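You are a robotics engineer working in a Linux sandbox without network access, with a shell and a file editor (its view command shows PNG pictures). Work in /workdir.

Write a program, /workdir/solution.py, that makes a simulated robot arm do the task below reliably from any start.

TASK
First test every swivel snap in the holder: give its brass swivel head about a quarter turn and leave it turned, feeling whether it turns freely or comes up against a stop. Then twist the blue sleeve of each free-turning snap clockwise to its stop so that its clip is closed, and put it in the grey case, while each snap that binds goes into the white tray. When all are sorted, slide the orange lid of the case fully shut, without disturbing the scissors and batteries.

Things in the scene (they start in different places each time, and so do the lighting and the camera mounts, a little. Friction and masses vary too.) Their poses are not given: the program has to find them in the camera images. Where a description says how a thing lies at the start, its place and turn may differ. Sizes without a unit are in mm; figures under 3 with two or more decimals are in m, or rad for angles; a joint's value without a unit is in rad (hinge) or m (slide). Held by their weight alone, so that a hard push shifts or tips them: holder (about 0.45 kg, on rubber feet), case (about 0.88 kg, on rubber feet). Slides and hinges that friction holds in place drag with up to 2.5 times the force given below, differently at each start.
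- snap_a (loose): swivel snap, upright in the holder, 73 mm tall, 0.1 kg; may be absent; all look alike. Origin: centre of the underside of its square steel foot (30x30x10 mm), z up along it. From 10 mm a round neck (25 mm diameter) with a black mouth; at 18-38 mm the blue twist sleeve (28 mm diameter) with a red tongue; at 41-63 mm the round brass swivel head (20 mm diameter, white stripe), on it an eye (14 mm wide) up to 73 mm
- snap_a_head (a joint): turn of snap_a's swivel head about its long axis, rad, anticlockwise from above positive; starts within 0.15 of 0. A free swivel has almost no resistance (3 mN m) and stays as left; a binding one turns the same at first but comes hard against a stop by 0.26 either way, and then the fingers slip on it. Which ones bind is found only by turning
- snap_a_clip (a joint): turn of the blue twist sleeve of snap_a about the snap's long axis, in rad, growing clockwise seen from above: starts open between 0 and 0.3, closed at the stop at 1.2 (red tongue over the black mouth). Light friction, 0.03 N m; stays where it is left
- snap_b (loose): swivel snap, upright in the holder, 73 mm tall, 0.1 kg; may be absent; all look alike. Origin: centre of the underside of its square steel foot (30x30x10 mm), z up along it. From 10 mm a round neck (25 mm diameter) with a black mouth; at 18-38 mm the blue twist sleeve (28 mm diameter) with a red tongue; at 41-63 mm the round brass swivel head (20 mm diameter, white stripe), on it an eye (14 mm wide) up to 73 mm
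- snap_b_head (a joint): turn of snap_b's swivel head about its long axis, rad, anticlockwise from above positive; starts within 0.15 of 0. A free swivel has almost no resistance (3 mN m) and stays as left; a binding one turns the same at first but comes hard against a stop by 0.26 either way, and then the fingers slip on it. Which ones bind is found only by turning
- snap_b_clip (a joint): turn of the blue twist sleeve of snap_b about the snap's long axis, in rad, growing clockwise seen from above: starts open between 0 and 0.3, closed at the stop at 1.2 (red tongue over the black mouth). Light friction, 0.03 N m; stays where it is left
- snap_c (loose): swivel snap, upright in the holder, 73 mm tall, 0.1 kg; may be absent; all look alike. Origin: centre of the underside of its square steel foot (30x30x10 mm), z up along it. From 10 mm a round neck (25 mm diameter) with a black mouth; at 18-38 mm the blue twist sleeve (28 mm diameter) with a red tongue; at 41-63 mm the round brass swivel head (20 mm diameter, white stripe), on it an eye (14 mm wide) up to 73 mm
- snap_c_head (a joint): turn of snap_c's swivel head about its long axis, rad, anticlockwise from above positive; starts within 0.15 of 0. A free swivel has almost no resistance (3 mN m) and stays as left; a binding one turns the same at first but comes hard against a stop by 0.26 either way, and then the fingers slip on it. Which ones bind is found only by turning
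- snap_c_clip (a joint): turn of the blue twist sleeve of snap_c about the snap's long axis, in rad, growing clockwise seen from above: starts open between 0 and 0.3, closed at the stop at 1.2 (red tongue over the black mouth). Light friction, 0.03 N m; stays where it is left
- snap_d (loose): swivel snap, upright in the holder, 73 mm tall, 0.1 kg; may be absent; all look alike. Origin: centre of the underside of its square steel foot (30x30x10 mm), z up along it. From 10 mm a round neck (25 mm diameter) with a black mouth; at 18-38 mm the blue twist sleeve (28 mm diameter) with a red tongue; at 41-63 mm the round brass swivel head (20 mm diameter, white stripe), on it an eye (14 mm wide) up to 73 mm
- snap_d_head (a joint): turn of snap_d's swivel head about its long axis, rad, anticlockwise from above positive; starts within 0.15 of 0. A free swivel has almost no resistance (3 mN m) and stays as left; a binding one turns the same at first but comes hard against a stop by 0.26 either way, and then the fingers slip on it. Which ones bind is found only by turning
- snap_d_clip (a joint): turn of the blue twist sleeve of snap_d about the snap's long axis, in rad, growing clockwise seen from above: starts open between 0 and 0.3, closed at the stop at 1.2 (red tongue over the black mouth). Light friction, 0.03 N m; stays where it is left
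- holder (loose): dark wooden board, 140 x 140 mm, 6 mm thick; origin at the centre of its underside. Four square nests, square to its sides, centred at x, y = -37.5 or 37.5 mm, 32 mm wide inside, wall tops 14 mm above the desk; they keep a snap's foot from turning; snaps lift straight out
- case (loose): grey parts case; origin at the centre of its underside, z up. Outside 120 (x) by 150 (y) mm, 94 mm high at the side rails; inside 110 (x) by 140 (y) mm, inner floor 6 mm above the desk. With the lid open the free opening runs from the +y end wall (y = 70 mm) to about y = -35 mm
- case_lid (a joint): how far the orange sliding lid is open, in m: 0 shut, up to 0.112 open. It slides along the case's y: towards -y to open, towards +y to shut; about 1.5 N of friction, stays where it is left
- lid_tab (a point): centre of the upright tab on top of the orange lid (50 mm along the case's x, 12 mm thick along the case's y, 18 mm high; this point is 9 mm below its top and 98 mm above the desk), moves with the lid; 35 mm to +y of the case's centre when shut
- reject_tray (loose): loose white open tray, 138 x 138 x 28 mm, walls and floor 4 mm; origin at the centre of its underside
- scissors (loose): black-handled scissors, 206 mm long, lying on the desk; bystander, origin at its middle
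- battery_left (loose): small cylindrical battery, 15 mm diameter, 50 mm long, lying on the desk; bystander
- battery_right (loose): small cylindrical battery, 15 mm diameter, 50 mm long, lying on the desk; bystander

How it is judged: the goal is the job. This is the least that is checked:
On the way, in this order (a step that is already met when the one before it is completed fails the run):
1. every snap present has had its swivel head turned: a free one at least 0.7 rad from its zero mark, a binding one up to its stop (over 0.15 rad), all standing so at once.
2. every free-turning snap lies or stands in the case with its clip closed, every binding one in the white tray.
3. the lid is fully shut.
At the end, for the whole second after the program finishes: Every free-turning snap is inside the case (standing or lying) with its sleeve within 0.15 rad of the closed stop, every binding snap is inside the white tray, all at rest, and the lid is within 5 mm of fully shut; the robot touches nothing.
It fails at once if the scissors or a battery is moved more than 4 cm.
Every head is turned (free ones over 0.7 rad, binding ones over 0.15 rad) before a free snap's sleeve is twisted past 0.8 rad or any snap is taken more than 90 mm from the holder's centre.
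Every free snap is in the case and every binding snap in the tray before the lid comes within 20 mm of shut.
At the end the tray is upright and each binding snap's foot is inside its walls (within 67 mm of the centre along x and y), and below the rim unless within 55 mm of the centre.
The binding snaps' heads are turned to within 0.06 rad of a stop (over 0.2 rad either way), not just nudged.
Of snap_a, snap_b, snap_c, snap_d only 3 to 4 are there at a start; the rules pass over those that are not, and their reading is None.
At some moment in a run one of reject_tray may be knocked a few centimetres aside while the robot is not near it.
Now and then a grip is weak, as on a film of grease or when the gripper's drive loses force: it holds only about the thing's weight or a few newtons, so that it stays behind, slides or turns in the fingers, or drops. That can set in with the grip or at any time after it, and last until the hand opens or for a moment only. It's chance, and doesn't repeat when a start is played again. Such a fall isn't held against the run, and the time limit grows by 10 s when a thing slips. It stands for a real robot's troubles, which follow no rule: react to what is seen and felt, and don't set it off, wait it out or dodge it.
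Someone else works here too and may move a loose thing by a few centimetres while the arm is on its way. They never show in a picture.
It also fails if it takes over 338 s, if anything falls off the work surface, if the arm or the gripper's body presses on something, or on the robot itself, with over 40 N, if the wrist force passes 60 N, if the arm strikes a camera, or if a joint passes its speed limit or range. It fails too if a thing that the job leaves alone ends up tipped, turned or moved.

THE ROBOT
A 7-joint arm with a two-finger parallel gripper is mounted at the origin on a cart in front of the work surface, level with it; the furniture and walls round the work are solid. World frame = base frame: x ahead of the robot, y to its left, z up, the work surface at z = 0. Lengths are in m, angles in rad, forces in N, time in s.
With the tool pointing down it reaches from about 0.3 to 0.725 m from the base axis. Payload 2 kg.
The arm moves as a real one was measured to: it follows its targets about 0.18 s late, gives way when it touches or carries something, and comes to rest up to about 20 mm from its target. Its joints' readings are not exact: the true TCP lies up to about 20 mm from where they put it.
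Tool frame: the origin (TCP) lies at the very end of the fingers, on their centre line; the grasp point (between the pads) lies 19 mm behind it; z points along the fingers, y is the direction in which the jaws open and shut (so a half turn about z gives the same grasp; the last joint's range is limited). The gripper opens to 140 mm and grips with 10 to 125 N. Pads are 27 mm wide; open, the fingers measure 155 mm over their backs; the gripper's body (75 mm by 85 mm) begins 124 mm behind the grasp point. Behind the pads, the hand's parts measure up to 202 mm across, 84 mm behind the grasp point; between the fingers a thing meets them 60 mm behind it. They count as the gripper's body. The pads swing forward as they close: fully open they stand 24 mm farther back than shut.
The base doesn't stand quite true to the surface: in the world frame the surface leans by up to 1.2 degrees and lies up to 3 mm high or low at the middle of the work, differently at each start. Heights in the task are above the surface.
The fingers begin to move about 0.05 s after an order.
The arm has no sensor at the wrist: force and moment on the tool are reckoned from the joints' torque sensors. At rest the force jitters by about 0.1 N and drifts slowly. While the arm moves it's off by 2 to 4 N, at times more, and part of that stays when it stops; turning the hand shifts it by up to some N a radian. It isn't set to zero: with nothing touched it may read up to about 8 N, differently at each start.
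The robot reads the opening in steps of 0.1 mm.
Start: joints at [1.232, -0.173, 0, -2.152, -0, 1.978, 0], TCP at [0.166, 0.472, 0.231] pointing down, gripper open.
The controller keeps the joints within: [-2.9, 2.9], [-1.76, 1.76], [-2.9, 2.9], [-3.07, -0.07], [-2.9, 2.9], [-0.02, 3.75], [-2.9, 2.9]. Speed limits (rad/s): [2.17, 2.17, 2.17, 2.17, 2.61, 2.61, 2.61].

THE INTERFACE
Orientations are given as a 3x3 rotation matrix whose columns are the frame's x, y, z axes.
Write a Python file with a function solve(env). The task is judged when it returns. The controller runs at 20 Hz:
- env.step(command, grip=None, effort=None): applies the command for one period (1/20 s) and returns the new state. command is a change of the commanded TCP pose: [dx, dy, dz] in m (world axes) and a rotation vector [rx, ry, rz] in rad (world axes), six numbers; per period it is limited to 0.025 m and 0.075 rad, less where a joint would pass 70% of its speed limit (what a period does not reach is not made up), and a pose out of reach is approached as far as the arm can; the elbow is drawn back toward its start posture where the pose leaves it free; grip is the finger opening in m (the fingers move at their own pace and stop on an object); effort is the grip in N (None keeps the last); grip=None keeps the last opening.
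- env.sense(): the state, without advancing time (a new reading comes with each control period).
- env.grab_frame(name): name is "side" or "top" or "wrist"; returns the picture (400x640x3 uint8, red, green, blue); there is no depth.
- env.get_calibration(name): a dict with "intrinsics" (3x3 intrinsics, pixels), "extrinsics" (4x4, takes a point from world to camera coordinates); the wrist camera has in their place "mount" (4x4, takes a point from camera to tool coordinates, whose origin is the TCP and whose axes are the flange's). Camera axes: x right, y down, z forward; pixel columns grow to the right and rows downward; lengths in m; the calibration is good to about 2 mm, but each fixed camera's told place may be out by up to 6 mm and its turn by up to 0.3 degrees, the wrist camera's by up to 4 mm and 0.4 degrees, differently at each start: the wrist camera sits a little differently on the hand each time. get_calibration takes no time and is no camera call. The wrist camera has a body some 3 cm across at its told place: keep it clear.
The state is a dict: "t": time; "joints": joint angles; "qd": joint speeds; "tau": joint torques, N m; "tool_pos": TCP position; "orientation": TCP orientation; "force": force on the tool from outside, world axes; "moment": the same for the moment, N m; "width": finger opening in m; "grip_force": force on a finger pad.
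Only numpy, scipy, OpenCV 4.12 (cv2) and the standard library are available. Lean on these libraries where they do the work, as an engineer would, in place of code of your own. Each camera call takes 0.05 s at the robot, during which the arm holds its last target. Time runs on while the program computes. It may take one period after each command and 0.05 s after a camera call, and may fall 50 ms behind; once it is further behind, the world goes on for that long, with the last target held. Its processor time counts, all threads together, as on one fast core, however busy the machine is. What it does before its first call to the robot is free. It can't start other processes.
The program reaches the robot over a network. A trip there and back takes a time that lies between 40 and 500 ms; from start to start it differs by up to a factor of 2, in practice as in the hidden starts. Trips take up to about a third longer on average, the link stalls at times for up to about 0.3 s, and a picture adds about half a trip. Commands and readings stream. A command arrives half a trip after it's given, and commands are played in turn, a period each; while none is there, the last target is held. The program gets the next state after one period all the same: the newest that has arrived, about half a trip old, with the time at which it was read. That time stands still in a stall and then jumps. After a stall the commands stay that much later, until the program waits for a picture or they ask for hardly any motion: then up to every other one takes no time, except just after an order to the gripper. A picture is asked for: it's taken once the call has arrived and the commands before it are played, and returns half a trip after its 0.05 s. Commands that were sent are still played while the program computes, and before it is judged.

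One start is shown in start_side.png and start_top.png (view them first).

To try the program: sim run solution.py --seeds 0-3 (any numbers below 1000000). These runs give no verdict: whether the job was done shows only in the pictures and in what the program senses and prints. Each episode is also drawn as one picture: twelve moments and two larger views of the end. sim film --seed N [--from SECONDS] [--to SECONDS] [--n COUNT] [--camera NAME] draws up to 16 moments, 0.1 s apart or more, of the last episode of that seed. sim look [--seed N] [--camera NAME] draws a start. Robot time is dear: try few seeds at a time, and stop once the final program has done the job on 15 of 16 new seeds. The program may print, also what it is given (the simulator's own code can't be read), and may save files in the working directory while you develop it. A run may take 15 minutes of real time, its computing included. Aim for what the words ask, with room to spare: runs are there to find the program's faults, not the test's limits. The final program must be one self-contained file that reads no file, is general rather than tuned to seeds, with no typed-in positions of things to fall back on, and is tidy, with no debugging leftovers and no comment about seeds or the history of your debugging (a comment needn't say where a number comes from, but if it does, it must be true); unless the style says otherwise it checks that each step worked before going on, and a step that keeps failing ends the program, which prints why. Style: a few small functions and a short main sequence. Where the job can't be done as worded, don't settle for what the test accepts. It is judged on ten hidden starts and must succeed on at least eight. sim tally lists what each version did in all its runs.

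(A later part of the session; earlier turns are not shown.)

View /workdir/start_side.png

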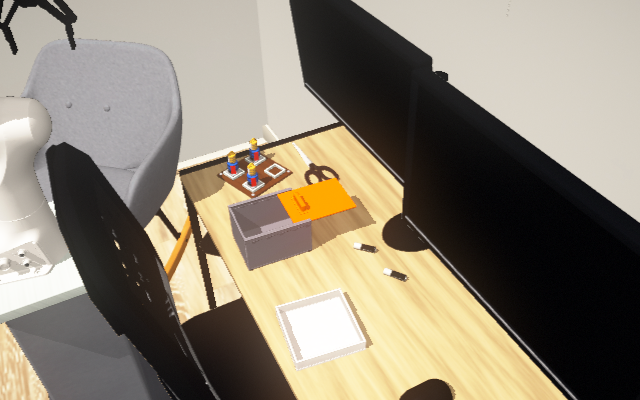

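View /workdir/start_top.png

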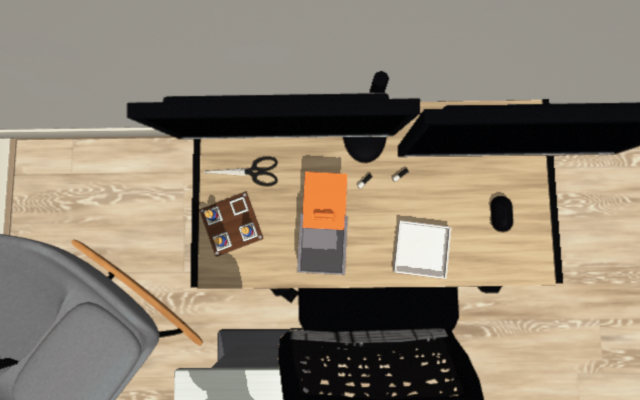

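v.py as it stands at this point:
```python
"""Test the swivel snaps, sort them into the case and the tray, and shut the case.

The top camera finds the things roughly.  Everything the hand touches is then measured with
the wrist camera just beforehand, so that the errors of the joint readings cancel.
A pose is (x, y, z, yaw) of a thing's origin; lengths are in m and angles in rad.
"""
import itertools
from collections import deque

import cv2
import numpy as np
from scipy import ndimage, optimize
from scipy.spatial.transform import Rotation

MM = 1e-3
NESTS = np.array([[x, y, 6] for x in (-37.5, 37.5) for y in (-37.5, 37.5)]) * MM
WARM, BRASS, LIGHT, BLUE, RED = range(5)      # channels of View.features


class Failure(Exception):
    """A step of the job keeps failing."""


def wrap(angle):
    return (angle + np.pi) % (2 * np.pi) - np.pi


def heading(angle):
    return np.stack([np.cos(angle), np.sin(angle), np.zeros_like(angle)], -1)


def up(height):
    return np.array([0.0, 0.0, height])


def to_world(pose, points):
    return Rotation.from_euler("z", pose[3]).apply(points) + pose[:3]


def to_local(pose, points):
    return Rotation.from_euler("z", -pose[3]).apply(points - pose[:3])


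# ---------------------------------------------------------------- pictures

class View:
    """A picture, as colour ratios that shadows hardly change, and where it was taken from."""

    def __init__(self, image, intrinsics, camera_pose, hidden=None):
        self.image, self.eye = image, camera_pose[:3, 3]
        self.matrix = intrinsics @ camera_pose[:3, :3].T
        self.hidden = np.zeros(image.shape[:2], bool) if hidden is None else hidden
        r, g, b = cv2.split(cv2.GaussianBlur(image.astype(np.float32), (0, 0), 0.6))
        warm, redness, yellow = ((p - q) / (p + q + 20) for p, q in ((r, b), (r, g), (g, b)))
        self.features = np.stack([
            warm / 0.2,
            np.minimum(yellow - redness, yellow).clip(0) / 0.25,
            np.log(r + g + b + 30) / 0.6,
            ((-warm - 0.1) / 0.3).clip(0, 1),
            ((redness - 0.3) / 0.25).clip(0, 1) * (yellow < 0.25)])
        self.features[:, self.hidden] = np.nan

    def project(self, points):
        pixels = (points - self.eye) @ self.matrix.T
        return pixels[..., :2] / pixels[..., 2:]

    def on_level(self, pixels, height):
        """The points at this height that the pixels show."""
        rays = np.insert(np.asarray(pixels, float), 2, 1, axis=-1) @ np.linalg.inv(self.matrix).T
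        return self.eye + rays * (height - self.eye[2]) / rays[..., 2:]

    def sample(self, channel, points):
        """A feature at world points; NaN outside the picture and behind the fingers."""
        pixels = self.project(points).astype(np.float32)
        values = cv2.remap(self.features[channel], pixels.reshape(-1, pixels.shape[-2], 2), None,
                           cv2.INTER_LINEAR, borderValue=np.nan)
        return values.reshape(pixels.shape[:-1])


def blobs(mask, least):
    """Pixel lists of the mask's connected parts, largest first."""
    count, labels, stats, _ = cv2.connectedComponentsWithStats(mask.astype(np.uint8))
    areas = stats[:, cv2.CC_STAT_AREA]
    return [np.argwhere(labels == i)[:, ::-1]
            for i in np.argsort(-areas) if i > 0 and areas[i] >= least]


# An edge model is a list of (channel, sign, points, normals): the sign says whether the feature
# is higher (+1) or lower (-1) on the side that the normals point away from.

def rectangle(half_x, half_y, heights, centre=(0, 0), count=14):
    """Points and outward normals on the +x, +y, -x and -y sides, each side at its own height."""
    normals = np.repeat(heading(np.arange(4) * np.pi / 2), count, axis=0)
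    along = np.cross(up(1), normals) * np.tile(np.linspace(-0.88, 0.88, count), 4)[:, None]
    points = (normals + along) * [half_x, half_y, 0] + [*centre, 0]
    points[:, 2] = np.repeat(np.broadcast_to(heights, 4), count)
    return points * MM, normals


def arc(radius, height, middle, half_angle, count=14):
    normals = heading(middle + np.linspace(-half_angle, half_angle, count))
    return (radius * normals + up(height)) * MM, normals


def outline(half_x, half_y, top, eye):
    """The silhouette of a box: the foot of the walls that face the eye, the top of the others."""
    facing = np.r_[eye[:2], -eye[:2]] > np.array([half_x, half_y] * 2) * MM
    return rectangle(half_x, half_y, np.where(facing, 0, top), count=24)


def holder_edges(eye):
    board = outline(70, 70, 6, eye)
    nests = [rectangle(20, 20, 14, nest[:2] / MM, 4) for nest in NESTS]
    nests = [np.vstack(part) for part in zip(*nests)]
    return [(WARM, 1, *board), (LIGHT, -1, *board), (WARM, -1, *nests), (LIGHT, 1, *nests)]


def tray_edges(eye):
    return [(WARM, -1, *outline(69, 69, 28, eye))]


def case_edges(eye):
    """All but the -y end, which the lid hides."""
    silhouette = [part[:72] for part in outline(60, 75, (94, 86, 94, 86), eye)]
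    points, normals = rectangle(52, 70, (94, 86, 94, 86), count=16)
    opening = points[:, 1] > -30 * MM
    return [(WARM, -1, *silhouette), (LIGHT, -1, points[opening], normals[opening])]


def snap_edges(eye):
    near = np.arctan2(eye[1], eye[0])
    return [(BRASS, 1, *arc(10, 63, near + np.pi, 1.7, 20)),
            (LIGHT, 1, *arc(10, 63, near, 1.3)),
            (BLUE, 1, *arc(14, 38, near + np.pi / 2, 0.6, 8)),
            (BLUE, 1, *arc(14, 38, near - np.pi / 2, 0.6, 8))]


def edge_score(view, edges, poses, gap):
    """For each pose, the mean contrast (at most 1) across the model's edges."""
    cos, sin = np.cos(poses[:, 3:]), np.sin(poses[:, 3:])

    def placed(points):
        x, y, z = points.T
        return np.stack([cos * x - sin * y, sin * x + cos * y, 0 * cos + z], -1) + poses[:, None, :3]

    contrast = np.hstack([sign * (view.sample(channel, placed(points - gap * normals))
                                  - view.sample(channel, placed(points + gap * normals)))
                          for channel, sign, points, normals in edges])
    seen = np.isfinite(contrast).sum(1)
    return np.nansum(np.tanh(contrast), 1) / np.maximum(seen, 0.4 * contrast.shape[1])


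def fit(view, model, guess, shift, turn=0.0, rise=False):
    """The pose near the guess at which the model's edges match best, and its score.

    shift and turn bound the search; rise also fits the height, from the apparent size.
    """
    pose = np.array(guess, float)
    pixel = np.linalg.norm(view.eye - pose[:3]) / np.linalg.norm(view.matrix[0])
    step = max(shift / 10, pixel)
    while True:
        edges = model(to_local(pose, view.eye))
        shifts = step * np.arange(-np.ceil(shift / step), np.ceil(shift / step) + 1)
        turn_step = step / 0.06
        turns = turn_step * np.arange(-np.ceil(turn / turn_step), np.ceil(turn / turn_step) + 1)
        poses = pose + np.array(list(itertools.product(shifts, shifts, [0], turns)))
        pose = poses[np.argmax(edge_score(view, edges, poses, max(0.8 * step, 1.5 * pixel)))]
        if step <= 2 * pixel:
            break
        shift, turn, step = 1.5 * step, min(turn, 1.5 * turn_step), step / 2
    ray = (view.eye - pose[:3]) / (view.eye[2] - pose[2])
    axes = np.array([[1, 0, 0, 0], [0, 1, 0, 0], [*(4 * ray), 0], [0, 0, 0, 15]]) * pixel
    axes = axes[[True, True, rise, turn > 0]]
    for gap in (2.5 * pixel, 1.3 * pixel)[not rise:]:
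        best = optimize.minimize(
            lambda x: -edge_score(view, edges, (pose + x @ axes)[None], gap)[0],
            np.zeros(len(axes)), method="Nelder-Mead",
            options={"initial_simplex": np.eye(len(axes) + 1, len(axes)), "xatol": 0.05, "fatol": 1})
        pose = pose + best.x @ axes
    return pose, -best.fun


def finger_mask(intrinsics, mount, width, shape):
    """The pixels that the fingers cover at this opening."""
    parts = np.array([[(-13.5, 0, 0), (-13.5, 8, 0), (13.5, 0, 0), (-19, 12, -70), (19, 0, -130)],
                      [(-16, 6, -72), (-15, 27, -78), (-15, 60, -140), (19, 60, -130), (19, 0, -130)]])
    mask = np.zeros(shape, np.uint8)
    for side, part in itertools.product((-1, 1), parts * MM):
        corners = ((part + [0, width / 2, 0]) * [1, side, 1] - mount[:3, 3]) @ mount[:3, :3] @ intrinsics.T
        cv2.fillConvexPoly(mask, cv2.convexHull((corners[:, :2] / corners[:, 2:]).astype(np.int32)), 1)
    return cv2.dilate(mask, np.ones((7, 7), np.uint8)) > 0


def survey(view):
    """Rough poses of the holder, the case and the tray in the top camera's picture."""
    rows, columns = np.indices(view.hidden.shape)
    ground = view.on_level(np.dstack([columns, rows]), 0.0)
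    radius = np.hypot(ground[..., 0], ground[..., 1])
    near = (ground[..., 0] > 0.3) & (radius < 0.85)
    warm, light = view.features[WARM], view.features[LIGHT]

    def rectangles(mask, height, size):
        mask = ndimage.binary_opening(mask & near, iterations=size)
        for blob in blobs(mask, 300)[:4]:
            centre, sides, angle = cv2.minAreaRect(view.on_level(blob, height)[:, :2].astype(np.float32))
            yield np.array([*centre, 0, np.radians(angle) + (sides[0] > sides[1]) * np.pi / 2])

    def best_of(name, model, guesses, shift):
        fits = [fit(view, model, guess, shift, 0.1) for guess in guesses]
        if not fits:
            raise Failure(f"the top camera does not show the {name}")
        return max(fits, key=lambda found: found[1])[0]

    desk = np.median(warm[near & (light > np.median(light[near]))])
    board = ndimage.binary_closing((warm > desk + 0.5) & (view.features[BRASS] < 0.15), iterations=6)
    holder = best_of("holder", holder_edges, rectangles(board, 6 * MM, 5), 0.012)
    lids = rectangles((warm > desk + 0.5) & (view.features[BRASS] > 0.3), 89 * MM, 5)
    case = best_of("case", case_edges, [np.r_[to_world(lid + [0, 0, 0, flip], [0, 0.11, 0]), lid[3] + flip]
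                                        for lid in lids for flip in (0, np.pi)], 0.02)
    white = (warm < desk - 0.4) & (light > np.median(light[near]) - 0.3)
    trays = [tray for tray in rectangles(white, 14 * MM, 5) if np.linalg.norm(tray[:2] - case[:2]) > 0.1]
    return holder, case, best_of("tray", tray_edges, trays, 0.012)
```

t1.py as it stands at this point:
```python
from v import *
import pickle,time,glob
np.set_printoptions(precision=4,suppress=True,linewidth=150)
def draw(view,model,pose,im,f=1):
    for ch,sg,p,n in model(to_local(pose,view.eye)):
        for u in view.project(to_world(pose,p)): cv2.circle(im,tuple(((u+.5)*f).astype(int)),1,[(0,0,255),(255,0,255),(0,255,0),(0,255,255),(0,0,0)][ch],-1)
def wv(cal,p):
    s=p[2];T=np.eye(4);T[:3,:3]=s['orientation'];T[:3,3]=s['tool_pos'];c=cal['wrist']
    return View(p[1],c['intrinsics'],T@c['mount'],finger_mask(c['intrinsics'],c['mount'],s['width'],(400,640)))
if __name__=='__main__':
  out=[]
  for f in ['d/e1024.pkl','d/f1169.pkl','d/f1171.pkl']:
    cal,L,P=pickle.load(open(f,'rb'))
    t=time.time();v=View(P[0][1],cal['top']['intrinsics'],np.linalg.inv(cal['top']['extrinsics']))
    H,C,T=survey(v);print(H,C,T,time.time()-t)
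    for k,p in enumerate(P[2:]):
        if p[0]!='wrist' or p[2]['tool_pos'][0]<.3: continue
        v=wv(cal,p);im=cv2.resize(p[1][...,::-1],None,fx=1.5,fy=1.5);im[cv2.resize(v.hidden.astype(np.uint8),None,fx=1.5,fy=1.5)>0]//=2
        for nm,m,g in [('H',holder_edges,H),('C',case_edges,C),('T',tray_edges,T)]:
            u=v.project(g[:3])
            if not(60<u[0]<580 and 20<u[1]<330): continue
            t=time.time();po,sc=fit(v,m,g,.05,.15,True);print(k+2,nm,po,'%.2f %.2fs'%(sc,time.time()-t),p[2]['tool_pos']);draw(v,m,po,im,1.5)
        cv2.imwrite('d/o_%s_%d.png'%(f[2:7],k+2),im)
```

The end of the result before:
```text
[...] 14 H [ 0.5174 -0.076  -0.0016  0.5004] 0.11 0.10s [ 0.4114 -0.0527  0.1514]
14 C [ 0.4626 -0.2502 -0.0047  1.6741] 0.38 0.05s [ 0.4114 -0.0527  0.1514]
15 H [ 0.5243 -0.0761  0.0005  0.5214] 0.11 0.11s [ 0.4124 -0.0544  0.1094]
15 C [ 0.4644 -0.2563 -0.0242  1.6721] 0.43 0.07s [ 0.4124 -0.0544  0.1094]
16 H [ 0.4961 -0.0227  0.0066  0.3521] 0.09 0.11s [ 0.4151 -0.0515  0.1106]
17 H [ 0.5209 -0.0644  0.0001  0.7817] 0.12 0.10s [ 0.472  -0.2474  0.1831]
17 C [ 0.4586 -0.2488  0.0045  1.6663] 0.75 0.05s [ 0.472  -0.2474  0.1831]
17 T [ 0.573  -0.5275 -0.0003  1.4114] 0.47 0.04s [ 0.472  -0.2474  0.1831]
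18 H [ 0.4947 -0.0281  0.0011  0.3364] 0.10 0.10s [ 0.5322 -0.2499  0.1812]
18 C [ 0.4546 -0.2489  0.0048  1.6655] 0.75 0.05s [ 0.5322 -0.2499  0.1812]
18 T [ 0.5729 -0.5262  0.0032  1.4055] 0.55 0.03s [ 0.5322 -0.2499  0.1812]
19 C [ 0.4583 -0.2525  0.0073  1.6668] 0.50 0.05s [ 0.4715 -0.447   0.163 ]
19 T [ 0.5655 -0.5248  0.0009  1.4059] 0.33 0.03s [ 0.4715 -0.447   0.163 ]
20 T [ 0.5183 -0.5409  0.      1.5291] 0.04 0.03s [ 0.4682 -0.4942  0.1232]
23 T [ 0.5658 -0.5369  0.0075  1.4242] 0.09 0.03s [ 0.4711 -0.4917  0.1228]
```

```bash
cd /workdir; python3 - <<'E'
s=open('v.py').read()
a=s.index('    board = ndimage');b=s.index('    lids =')
s=s[:a]+'''    sleeves = view.on_level(np.argwhere(near & (view.features[BLUE] > 0.3))[:, ::-1], 38 * MM)
    middle = (sleeves.min(0) + sleeves.max(0))[:2] / 2
    holder = best_of("holder", holder_edges, [[*middle, 0, yaw] for yaw in np.arange(-4, 4) * np.pi / 16], 0.025)
'''+s[b:]
s+='''

def fingertips(image, intrinsics, mount, width):
    """Pixels of the two pads' inner front corners, found near where the mount puts them."""
    grey = image.astype(np.float32).mean(2)
    corners = []
    for side in (1, -1):
        told = intrinsics @ mount[:3, :3].T @ (pad_corner(width, side) - mount[:3, 3])
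        u, v = np.round(told[:2] / told[2]).astype(int)
        patch = grey[v - 20:v + 30, u - 25:u + 26][:, ::side]
        cover = (patch[:5].mean() - patch) / (patch[:5].mean() - np.percentile(patch, 3))
        row = np.argmax((cover > 0.6).sum(1) > 5)
        column = np.flatnonzero(cover[row + 5] > 0.6).max()
        top = row + 3.5 - cover[row - 4:row + 4, column - 7:column - 2].sum(0).mean()
        edge = column - 3.5 + cover[row + 3:row + 7, column - 3:column + 5].sum(1).mean()
        corners.append([u + side * (edge - 25), v - 20 + top])
    return np.array(corners)

def pad_corner(width, side):
    return np.array([-13.5 * MM, side * width / 2, -0.0])
'''
open('v.py','w').write(s)
E
python3 t1.py | grep -v '^[0-9]* [CT]'; cat > t2.py <<'E'
from t1 import *
for f in ['d/e1024.pkl','d/f1169.pkl','d/f1171.pkl']:
    cal,L,P=pickle.load(open(f,'rb'));c=cal['wrist'];K=c['intrinsics'];M=c['mount']
    for p in P[2:9]:
        w=p[2]['width']
        if w<.015 or w>.11: continue
        u=fingertips(p[1],K,M,w)
        r=np.c_[u,[1,1]]@np.linalg.inv(K).T@M[:3,:3].T;r/=r[:,2:]
        D=w/(r[0,1]-r[1,1]);print(f,round(w,3),u.ravel(),D,r.mean(0)*D+M[:3,3])
E
python3 t2.py
```

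```text
[ 0.4977 -0.11    0.     -0.6718] [ 0.5025 -0.3041  0.      1.7079] [ 0.4758 -0.5135  0.      0.5833] 0.8918530941009521
2 H [ 0.5052 -0.1283  0.0059 -0.6844] 0.51 0.10s [ 0.4452 -0.0698  0.2022]
3 H [ 0.5043 -0.1235  0.0069 -0.6814] 0.48 0.09s [ 0.4454 -0.07    0.1172]
4 H [ 0.5043 -0.1236  0.0066 -0.6823] 0.47 0.10s [ 0.4455 -0.0699  0.1175]
5 H [ 0.5046 -0.1234  0.0058 -0.6756] 0.48 0.10s [ 0.4456 -0.0699  0.1177]
6 H [ 0.5043 -0.1233  0.006  -0.6766] 0.49 0.10s [ 0.4456 -0.0698  0.1177]
7 H [ 0.5044 -0.1236  0.0061 -0.6831] 0.51 0.11s [ 0.4456 -0.0698  0.1178]
8 H [ 0.5042 -0.1231  0.0085 -0.6821] 0.52 0.11s [ 0.4456 -0.0698  0.1178]
9 H [ 0.5026 -0.1216  0.0078 -0.6788] 0.54 0.10s [ 0.4454 -0.0706  0.1177]
10 H [ 0.5009 -0.1211  0.007  -0.6809] 0.58 0.11s [ 0.4455 -0.0698  0.1176]
11 H [ 0.5024 -0.1216  0.0082 -0.6794] 0.54 0.11s [ 0.4455 -0.07    0.1178]
12 H [ 0.5041 -0.1235  0.0063 -0.6777] 0.49 0.11s [ 0.4455 -0.0701  0.1177]
13 H [ 0.5042 -0.1256  0.006  -0.6831] 0.46 0.10s [ 0.4454 -0.0702  0.1177]
14 H [ 0.5025 -0.1267  0.0062 -0.683 ] 0.52 0.10s [ 0.4454 -0.0702  0.1176]
15 H [ 0.5041 -0.1237  0.0058 -0.6776] 0.49 0.10s [ 0.4463 -0.0646  0.1177]
16 H [ 0.5042 -0.1238  0.0062 -0.6792] 0.49 0.10s [ 0.4467 -0.064   0.1178]
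17 H [ 0.5042 -0.1237  0.006  -0.6778] 0.49 0.09s [ 0.4472 -0.0643  0.118 ]
18 H [ 0.5043 -0.1236  0.006  -0.6769] 0.49 0.09s [ 0.4478 -0.0644  0.1181]
19 H [ 0.5042 -0.1235  0.0063 -0.6761] 0.49 0.09s [ 0.4488 -0.0645  0.1189]
20 H [ 0.5042 -0.1235  0.0065 -0.677 ] 0.49 0.09s [ 0.4506 -0.0646  0.1194]
21 H [ 0.5041 -0.1235  0.0066 -0.675 ] 0.49 0.10s [ 0.4527 -0.0648  0.1193]
22 H [ 0.5041 -0.1236  0.0061 -0.6774] 0.49 0.10s [ 0.4526 -0.065   0.1193]
23 H [ 0.5041 -0.1235  0.0063 -0.676 ] 0.49 0.10s [ 0.4526 -0.0653  0.1193]
24 H [ 0.5041 -0.1236  0.0063 -0.6765] 0.49 0.10s [ 0.4526 -0.0656  0.1193]
25 H [ 0.5042 -0.1237  0.0064 -0.6802] 0.49 0.09s [ 0.4525 -0.0659  0.1193]
26 H [ 0.504  -0.1235  0.0066 -0.6766] 0.49 0.10s [ 0.4525 -0.0662  0.1193]
27 H [ 0.5041 -0.1236  0.0064 -0.6781] 0.49 0.09s [ 0.451  -0.0663  0.1182]
28 H [ 0.5019 -0.1274 -0.0039 -0.6792] 0.55 0.10s [ 0.4768 -0.2979  0.1965]
[0.4971 0.0147 0.     0.1033] [ 0.4622 -0.1532  0.      1.7031] [ 0.5814 -0.3741  0.      2.7664] 0.7924582958221436
4 H [ 0.5114  0.0005 -0.0016  0.0983] 0.54 0.09s [ 0.5114 -0.0693  0.1477]
5 H [ 0.5107 -0.0003 -0.0008  0.0988] 0.60 0.09s [ 0.4616 -0.0927  0.1496]
6 H [ 0.5102  0.0017 -0.0005  0.1016] 0.57 0.10s [ 0.4599 -0.0908  0.1083]
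7 H [ 0.5104  0.0011 -0.0017  0.1016] 0.56 0.09s [ 0.4601 -0.0898  0.1086]
8 H [ 0.511  -0.     -0.0011  0.0971] 0.46 0.10s [ 0.4731 -0.0667  0.1501]
9 H [ 0.5101  0.0016 -0.0012  0.1006] 0.42 0.10s [ 0.4756 -0.0688  0.1088]
10 H [ 0.5107  0.001  -0.0007  0.0991] 0.52 0.10s [ 0.4764 -0.0727  0.1115]
11 H [ 0.5102 -0.     -0.0018  0.1012] 0.52 0.10s [ 0.4738 -0.1032  0.1495]
12 H [0.5092 0.001  0.0006 0.101 ] 0.44 0.10s [ 0.4732 -0.1032  0.1112]
13 H [ 0.51    0.0012 -0.0013  0.0995] 0.57 0.10s [ 0.4723 -0.1053  0.1093]
14 H [0.5115 0.0003 0.     0.1005] 0.47 0.10s [ 0.4109 -0.0529  0.1513]
15 H [0.5108 0.0017 0.0007 0.1016] 0.47 0.11s [ 0.4125 -0.0546  0.1096]
16 H [0.5114 0.0017 0.0009 0.1038] 0.50 0.10s [ 0.4155 -0.0523  0.1095]
[ 0.5076 -0.0258  0.     -0.259 ] [ 0.4587 -0.234   0.      1.6863] [ 0.5135 -0.4896  0.      1.4228] 0.7610657215118408
4 H [ 0.5153 -0.0373  0.0003 -0.2729] 0.64 0.09s [ 0.5114 -0.0693  0.1477]
5 H [ 0.518  -0.0374  0.0008 -0.2765] 0.64 0.09s [ 0.4616 -0.0927  0.1496]
6 H [ 0.5174 -0.0356  0.0019 -0.2772] 0.62 0.10s [ 0.4598 -0.0906  0.1082]
7 H [ 0.5139 -0.0377  0.0012 -0.2727] 0.58 0.10s [ 0.4605 -0.0899  0.1086]
8 H [ 0.5146 -0.0406  0.0012 -0.2755] 0.60 0.09s [ 0.4743 -0.0641  0.1504]
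9 H [ 0.5139 -0.0399  0.0012 -0.2736] 0.56 0.09s [ 0.4748 -0.0706  0.1096]
10 H [ 0.5181 -0.0417  0.0008 -0.2744] 0.64 0.10s [ 0.4768 -0.0721  0.1112]
11 H [ 0.514  -0.0407 -0.0006 -0.277 ] 0.57 0.10s [ 0.4738 -0.1031  0.1494]
12 H [ 0.5135 -0.039  -0.0002 -0.2685] 0.50 0.10s [ 0.4733 -0.1042  0.1112]
13 H [ 0.5172 -0.0419  0.0001 -0.2729] 0.58 0.10s [ 0.4721 -0.1066  0.109 ]
14 H [ 0.5153 -0.0389  0.0014 -0.2772] 0.40 0.10s [ 0.4114 -0.0527  0.1514]
15 H [ 0.5168 -0.0364 -0.0046 -0.2743] 0.30 0.13s [ 0.4124 -0.0544  0.1094]
16 H [ 0.5157 -0.041   0.0039 -0.2718] 0.59 0.10s [ 0.4151 -0.0515  0.1106]
17 H [ 0.5143 -0.039  -0.0083 -0.2777] 0.55 0.09s [ 0.472  -0.2474  0.1831]
18 H [ 0.514  -0.0396 -0.0061 -0.279 ] 0.56 0.10s [ 0.5322 -0.2499  0.1812]
d/e1024.pkl 0.1 [221.1928 223.9576 423.9103 220.4588] 0.20897617723964584 [-0.0114 -0.0005 -0.0147]
d/e1024.pkl 0.06 [287.4767 195.5    381.448  217.0044] 0.2715843682127089 [-0.0053 -0.0091  0.0479]
d/e1024.pkl 0.04 [297.8399 194.5    335.2242 219.9146] 0.45581296947854566 [0.0374 0.0024 0.2322]
d/e1024.pkl 0.02 [299.2737 195.5    315.1046 208.3663] 0.5414678488638794 [0.05   0.0143 0.3178]
d/f1169.pkl 0.04 [283.3475 209.4679 360.137  208.4626] 0.22171559924843798 [-0.0151 -0.0003 -0.0019]
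d/f1169.pkl 0.04 [280.4495 194.5    359.9319 208.5759] 0.2148810952657815 [-0.0205  0.0005 -0.0088]
d/f1169.pkl 0.04 [307.3923 203.5218 334.4211 207.4599] 0.6307325911566649 [ 0.0746 -0.004   0.4071]
d/f1169.pkl 0.04 [284.6811 208.791  358.4265 207.6411] 0.2309497563176727 [-0.0134 -0.0003  0.0073]
d/f1169.pkl 0.04 [293.9852 211.7424 361.9134 214.6748] 0.2500771596056951 [-0.006  -0.0043  0.0264]
d/f1169.pkl 0.04 [306.1624 198.6128 334.3842 199.6623] 0.6059933217926613 [ 0.0598 -0.0028  0.3823]
d/f1171.pkl 0.04 [285.2064 205.4721 362.1922 205.624 ] 0.2214958900443752 [-0.017  -0.0013 -0.0022]
d/f1171.pkl 0.04 [307.0305 212.0523 360.8926 204.3762] 0.3165537886204719 [ 0.0063 -0.0105  0.0929]
d/f1171.pkl 0.04 [284.9575 205.6108 372.1403 207.1241] 0.19549727253295052 [-0.0224 -0.0031 -0.0282]
d/f1171.pkl 0.04 [284.9881 205.6828 359.9316 203.2091] 0.22767019926170595 [-0.0162 -0.0007  0.004 ]
d/f1171.pkl 0.04 [284.9704 205.5253 356.7694 194.5   ] 0.23817936634205694 [-0.0164  0.0001  0.0145]
d/f1171.pkl 0.04 [285.995  204.7999 363.4747 194.7759] 0.22078128574705247 [-0.0202 -0.0018 -0.0029]
```

```bash
cd /workdir; python3 - <<'E'
s=open('v.py').read()
s=s[:s.index('def fingertips')]+'''def calibrated_mount(image, intrinsics, mount, width):
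    """The wrist camera's mount, shifted so that the open pads' corners lie where they are seen."""
    grey, rays = image.astype(np.float32).mean(2), []
    middle = np.array([-13.5, 0, -24]) * MM        # between the front corners of the open pads
    for side in (1, -1):
        told = intrinsics @ mount[:3, :3].T @ (middle + [0, side * width / 2, 0] - mount[:3, 3])
        u, v = np.round(told[:2] / told[2]).astype(int)
        patch = grey[v - 20:v + 30, u - 25:u + 26][:, ::side]
        background = np.median(patch[:5], axis=0)
        cover = (background - patch) / (background - np.percentile(patch, 3))
        row = np.argmax((cover > 0.6).sum(1) > 5)
        column = np.flatnonzero(cover[row + 5] > 0.6).max()
        top = row + 3.5 - cover[row - 4:row + 4, column - 7:column - 2].sum(0).mean()
        edge = column - 3.5 + cover[row + 3:row + 7, column - 3:column + 5].sum(1).mean()
        ray = mount[:3, :3] @ np.linalg.solve(intrinsics, [u + side * (edge - 25), v - 20 + top, 1])
        rays.append(ray / ray[2])
    calibrated = mount.copy()
    calibrated[:3, 3] = middle - np.mean(rays, 0) * width / (rays[0][1] - rays[1][1])
    if np.linalg.norm(calibrated - mount) > 10 * MM:
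        raise Failure("the wrist camera does not show the fingertips where they should be")
    return calibrated
'''
open('v.py','w').write(s)
E
cat > t2.py <<'E'
from t1 import *
S=[pickle.load(open(f,'rb')) for f in sorted(glob.glob('d/s?_*.pkl'))]
for D in S: print((calibrated_mount(D['wrist'][0],D['wrist'][1]['intrinsics'],D['wrist'][1]['mount'],.14)-D['wrist'][1]['mount'])[:3,3])
for f in ['d/e1024.pkl','d/f1169.pkl','d/f1171.pkl']:
    cal,L,P=pickle.load(open(f,'rb'));c=cal['wrist'];K=c['intrinsics'];M=c['mount']
    c['mount']=calibrated_mount(S[0]['wrist'][0] if 'e1' in f else P[2][1],K,M,.14);print(f,(c['mount']-M)[:3,3])
    H,C,T=survey(View(P[0][1],cal['top']['intrinsics'],np.linalg.inv(cal['top']['extrinsics'])))
    out=[]
    for k,p in enumerate(P[:17]):
        if p[0]!='wrist' or p[2]['tool_pos'][0]<.3: continue
        v=wv(cal,p);po,sc=fit(v,holder_edges,H,.05,.15,True);R=p[2]['orientation']
        im=cv2.resize(p[1][...,::-1],None,fx=3,fy=3,interpolation=cv2.INTER_CUBIC);draw(v,holder_edges,po,im,3)
        r=''
        for n in NESTS:
            g=np.r_[to_world(po,n),0];q,s=fit(v,snap_edges,g,.005)
            if s>.3: r+=' %s %.2f'%(np.round((q-g)[:2]*1e3,1),s);draw(v,snap_edges,q,im,3)
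        print(k,po,'%.2f yaw %.1f'%(sc,np.arctan2(R[1,0],R[0,0])),r)
        if k==6:cv2.imwrite('d/o%s.png'%f[3:7],im)
E
python3 t2.py; python3 -c "
import cv2,numpy as np
ims=[cv2.imread('d/o_%s.png'%n) for n in ['e1024_28','e1024_31','f1169_4','f1169_18','f1171_17','f1171_18']]
cv2.imwrite('d/m.png',np.vstack([np.hstack(ims[i:i+2]) for i in (0,2,4)]))"
```

View /workdir/d/m.png

View /workdir/d/o1024.png

```text
[-0.0013 -0.0025  0.001 ]
[-0.002   0.0011  0.0011]
d/e1024.pkl [-0.0013 -0.0025  0.001 ]
2 [ 0.5039 -0.1258  0.0051 -0.684 ] 0.50 yaw -0.0  [-1.4  1.4] 0.45 [-1.3  1.6] 0.59 [-1.2  1. ] 0.38 [-0.5  1.3] 0.57
3 [ 0.5031 -0.1209  0.0056 -0.6803] 0.47 yaw -0.0  [-1.4  1.3] 0.46 [-1.2  1.5] 0.59 [-1.7  1.2] 0.33 [0.1 1.1] 0.50
4 [ 0.503  -0.121   0.0055 -0.6827] 0.47 yaw -0.0  [-1.4  1.3] 0.45 [-1.2  1.6] 0.59 [0.2 1.2] 0.46
5 [ 0.503  -0.1208  0.0051 -0.6761] 0.47 yaw -0.0  [-1.3  1.3] 0.48 [-0.7  1.4] 0.59
6 [ 0.5031 -0.121   0.0046 -0.6782] 0.49 yaw -0.0  [-1.3  1.3] 0.43 [-0.8  1.6] 0.59
7 [ 0.5032 -0.1213  0.0048 -0.6872] 0.49 yaw -0.0  [-1.5  1.1] 0.46 [-1.5  1.5] 0.59
8 [ 0.5028 -0.1205  0.0079 -0.6817] 0.53 yaw -0.0  [-1.8  1.2] 0.45
9 [ 0.4999 -0.1207  0.0069 -0.6791] 0.54 yaw 0.8  [-2.1  0.8] 0.45 [-1.6  0.4] 0.45 [-1.   0.6] 0.49
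10 [ 0.4983 -0.1225  0.0061 -0.6798] 0.58 yaw 1.6  [-1.2  0.3] 0.47 [-1.4  0.6] 0.48 [-1.  0.] 0.56 [-0.5  0.6] 0.62
11 [ 0.4996 -0.1209  0.0072 -0.6805] 0.54 yaw 0.8  [-2.1  0.8] 0.45 [-1.8  0.4] 0.38 [-1.2  0.7] 0.49 [-2.4  0.6] 0.36
12 [ 0.5027 -0.121   0.0053 -0.6782] 0.48 yaw 0.0  [-1.2  1.3] 0.43 [-1.   1.4] 0.59
13 [ 0.5051 -0.1229  0.0047 -0.6821] 0.47 yaw -0.8  [-1.7  1.4] 0.42 [0.5 0.8] 0.54
14 [ 0.505  -0.1255  0.0049 -0.6833] 0.51 yaw -1.6  [-1.2  0.5] 0.43 [-1.5  1. ] 0.55
15 [ 0.5029 -0.1211  0.0051 -0.6776] 0.48 yaw -0.0  [-1.2  1.4] 0.43 [-0.8  1.5] 0.59
16 [ 0.5029 -0.1212  0.0052 -0.6793] 0.48 yaw -0.0  [-1.3  1.3] 0.44 [-1.   1.6] 0.59
d/f1169.pkl [ 0.0011  0.0003 -0.0023]
4 [0.5125 0.0003 0.0006 0.0985] 0.56 yaw -0.0  [-0.6  1.4] 0.54 [0.4 1.8] 0.50
5 [ 0.5107 -0.0014  0.0014  0.0985] 0.60 yaw -1.4  [-0.6  1.4] 0.49 [0.4 1.2] 0.56 [-0.   1.2] 0.56
6 [0.5101 0.0005 0.0018 0.1022] 0.57 yaw -1.4  [-0.6  1.4] 0.49 [0.5 1.1] 0.56 [0.1 1.4] 0.52
7 [0.5114 0.001  0.0007 0.1023] 0.55 yaw 0.1 
8 [0.512  0.0008 0.001  0.0974] 0.46 yaw 0.8  [-0.8  1.3] 0.57 [-0.2  0.5] 0.58 [-0.4  1. ] 0.48
9 [0.5109 0.0024 0.0014 0.1025] 0.41 yaw 0.8  [-0.5  1.2] 0.62 [0.3 0.1] 0.53
10 [0.5102 0.002  0.0017 0.0995] 0.53 yaw 2.3  [-0.3  1.1] 0.55 [0.1 1. ] 0.57 [-0.2  1.2] 0.63
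11 [0.5113 0.0004 0.0001 0.1032] 0.51 yaw 0.7  [0.2 0.5] 0.51
12 [0.5106 0.0017 0.0014 0.1004] 0.43 yaw 0.7  [-0.8 -0.2] 0.45
13 [0.5098 0.0022 0.001  0.0973] 0.57 yaw 2.1  [0.5 0.6] 0.61
14 [0.513  0.0001 0.0015 0.0981] 0.48 yaw 0.1  [-0.5  1.1] 0.58
15 [0.5115 0.0016 0.0045 0.0994] 0.48 yaw 0.1  [-0.8  0.9] 0.55
16 [0.5115 0.0027 0.0035 0.1036] 0.50 yaw 1.6  [-0.9  1.2] 0.60 [-0.1  0.6] 0.51
d/f1171.pkl [ 0.0031  0.0012 -0.0011]
4 [ 0.5184 -0.0386  0.0016 -0.2737] 0.64 yaw -0.0  [-1.8  0.1] 0.56 [-1.   0.8] 0.59
5 [ 0.5174 -0.0406  0.0017 -0.2768] 0.64 yaw -1.4  [-1.2  0.3] 0.51 [-1.2  0.4] 0.56 [-0.2  0.4] 0.60
6 [ 0.5169 -0.0387  0.0024 -0.2753] 0.62 yaw -1.4  [-1.3  0.3] 0.48 [-1.3  0.5] 0.57 [-0.5  0.5] 0.63
7 [ 0.5171 -0.0387  0.002  -0.2748] 0.60 yaw 0.1  [-1.2  0.4] 0.62
8 [ 0.5175 -0.0392  0.0026 -0.2744] 0.60 yaw 0.8  [-1.4  0. ] 0.61 [-1.3  0. ] 0.46 [-0.6  0.3] 0.49
9 [ 0.5169 -0.0384  0.0019 -0.2732] 0.55 yaw 0.8  [-1.3  0. ] 0.63 [-0.9 -0.8] 0.32
10 [ 0.5168 -0.0386  0.0019 -0.2742] 0.63 yaw 2.3  [-1.2  0.1] 0.52 [-0.6  0.7] 0.55
11 [ 0.5173 -0.0396  0.0001 -0.2769] 0.56 yaw 0.7  [-1.1 -0.2] 0.48 [-0.3  0.2] 0.43
12 [ 0.5167 -0.038   0.0006 -0.2692] 0.49 yaw 0.7 
13 [ 0.5168 -0.0383  0.0008 -0.2775] 0.58 yaw 2.1  [-1.2 -0.1] 0.60 [-0.9  0.7] 0.61
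14 [ 0.5187 -0.0398  0.0022 -0.2786] 0.41 yaw 0.1  [-1.9 -0.4] 0.58
15 [ 0.5201 -0.0373 -0.0036 -0.2737] 0.30 yaw 0.1  [-0.8 -0.9] 0.54
16 [ 0.5167 -0.0379  0.0052 -0.2716] 0.59 yaw 1.6  [-1.3 -0.4] 0.60 [-0.2 -0.1] 0.58
```

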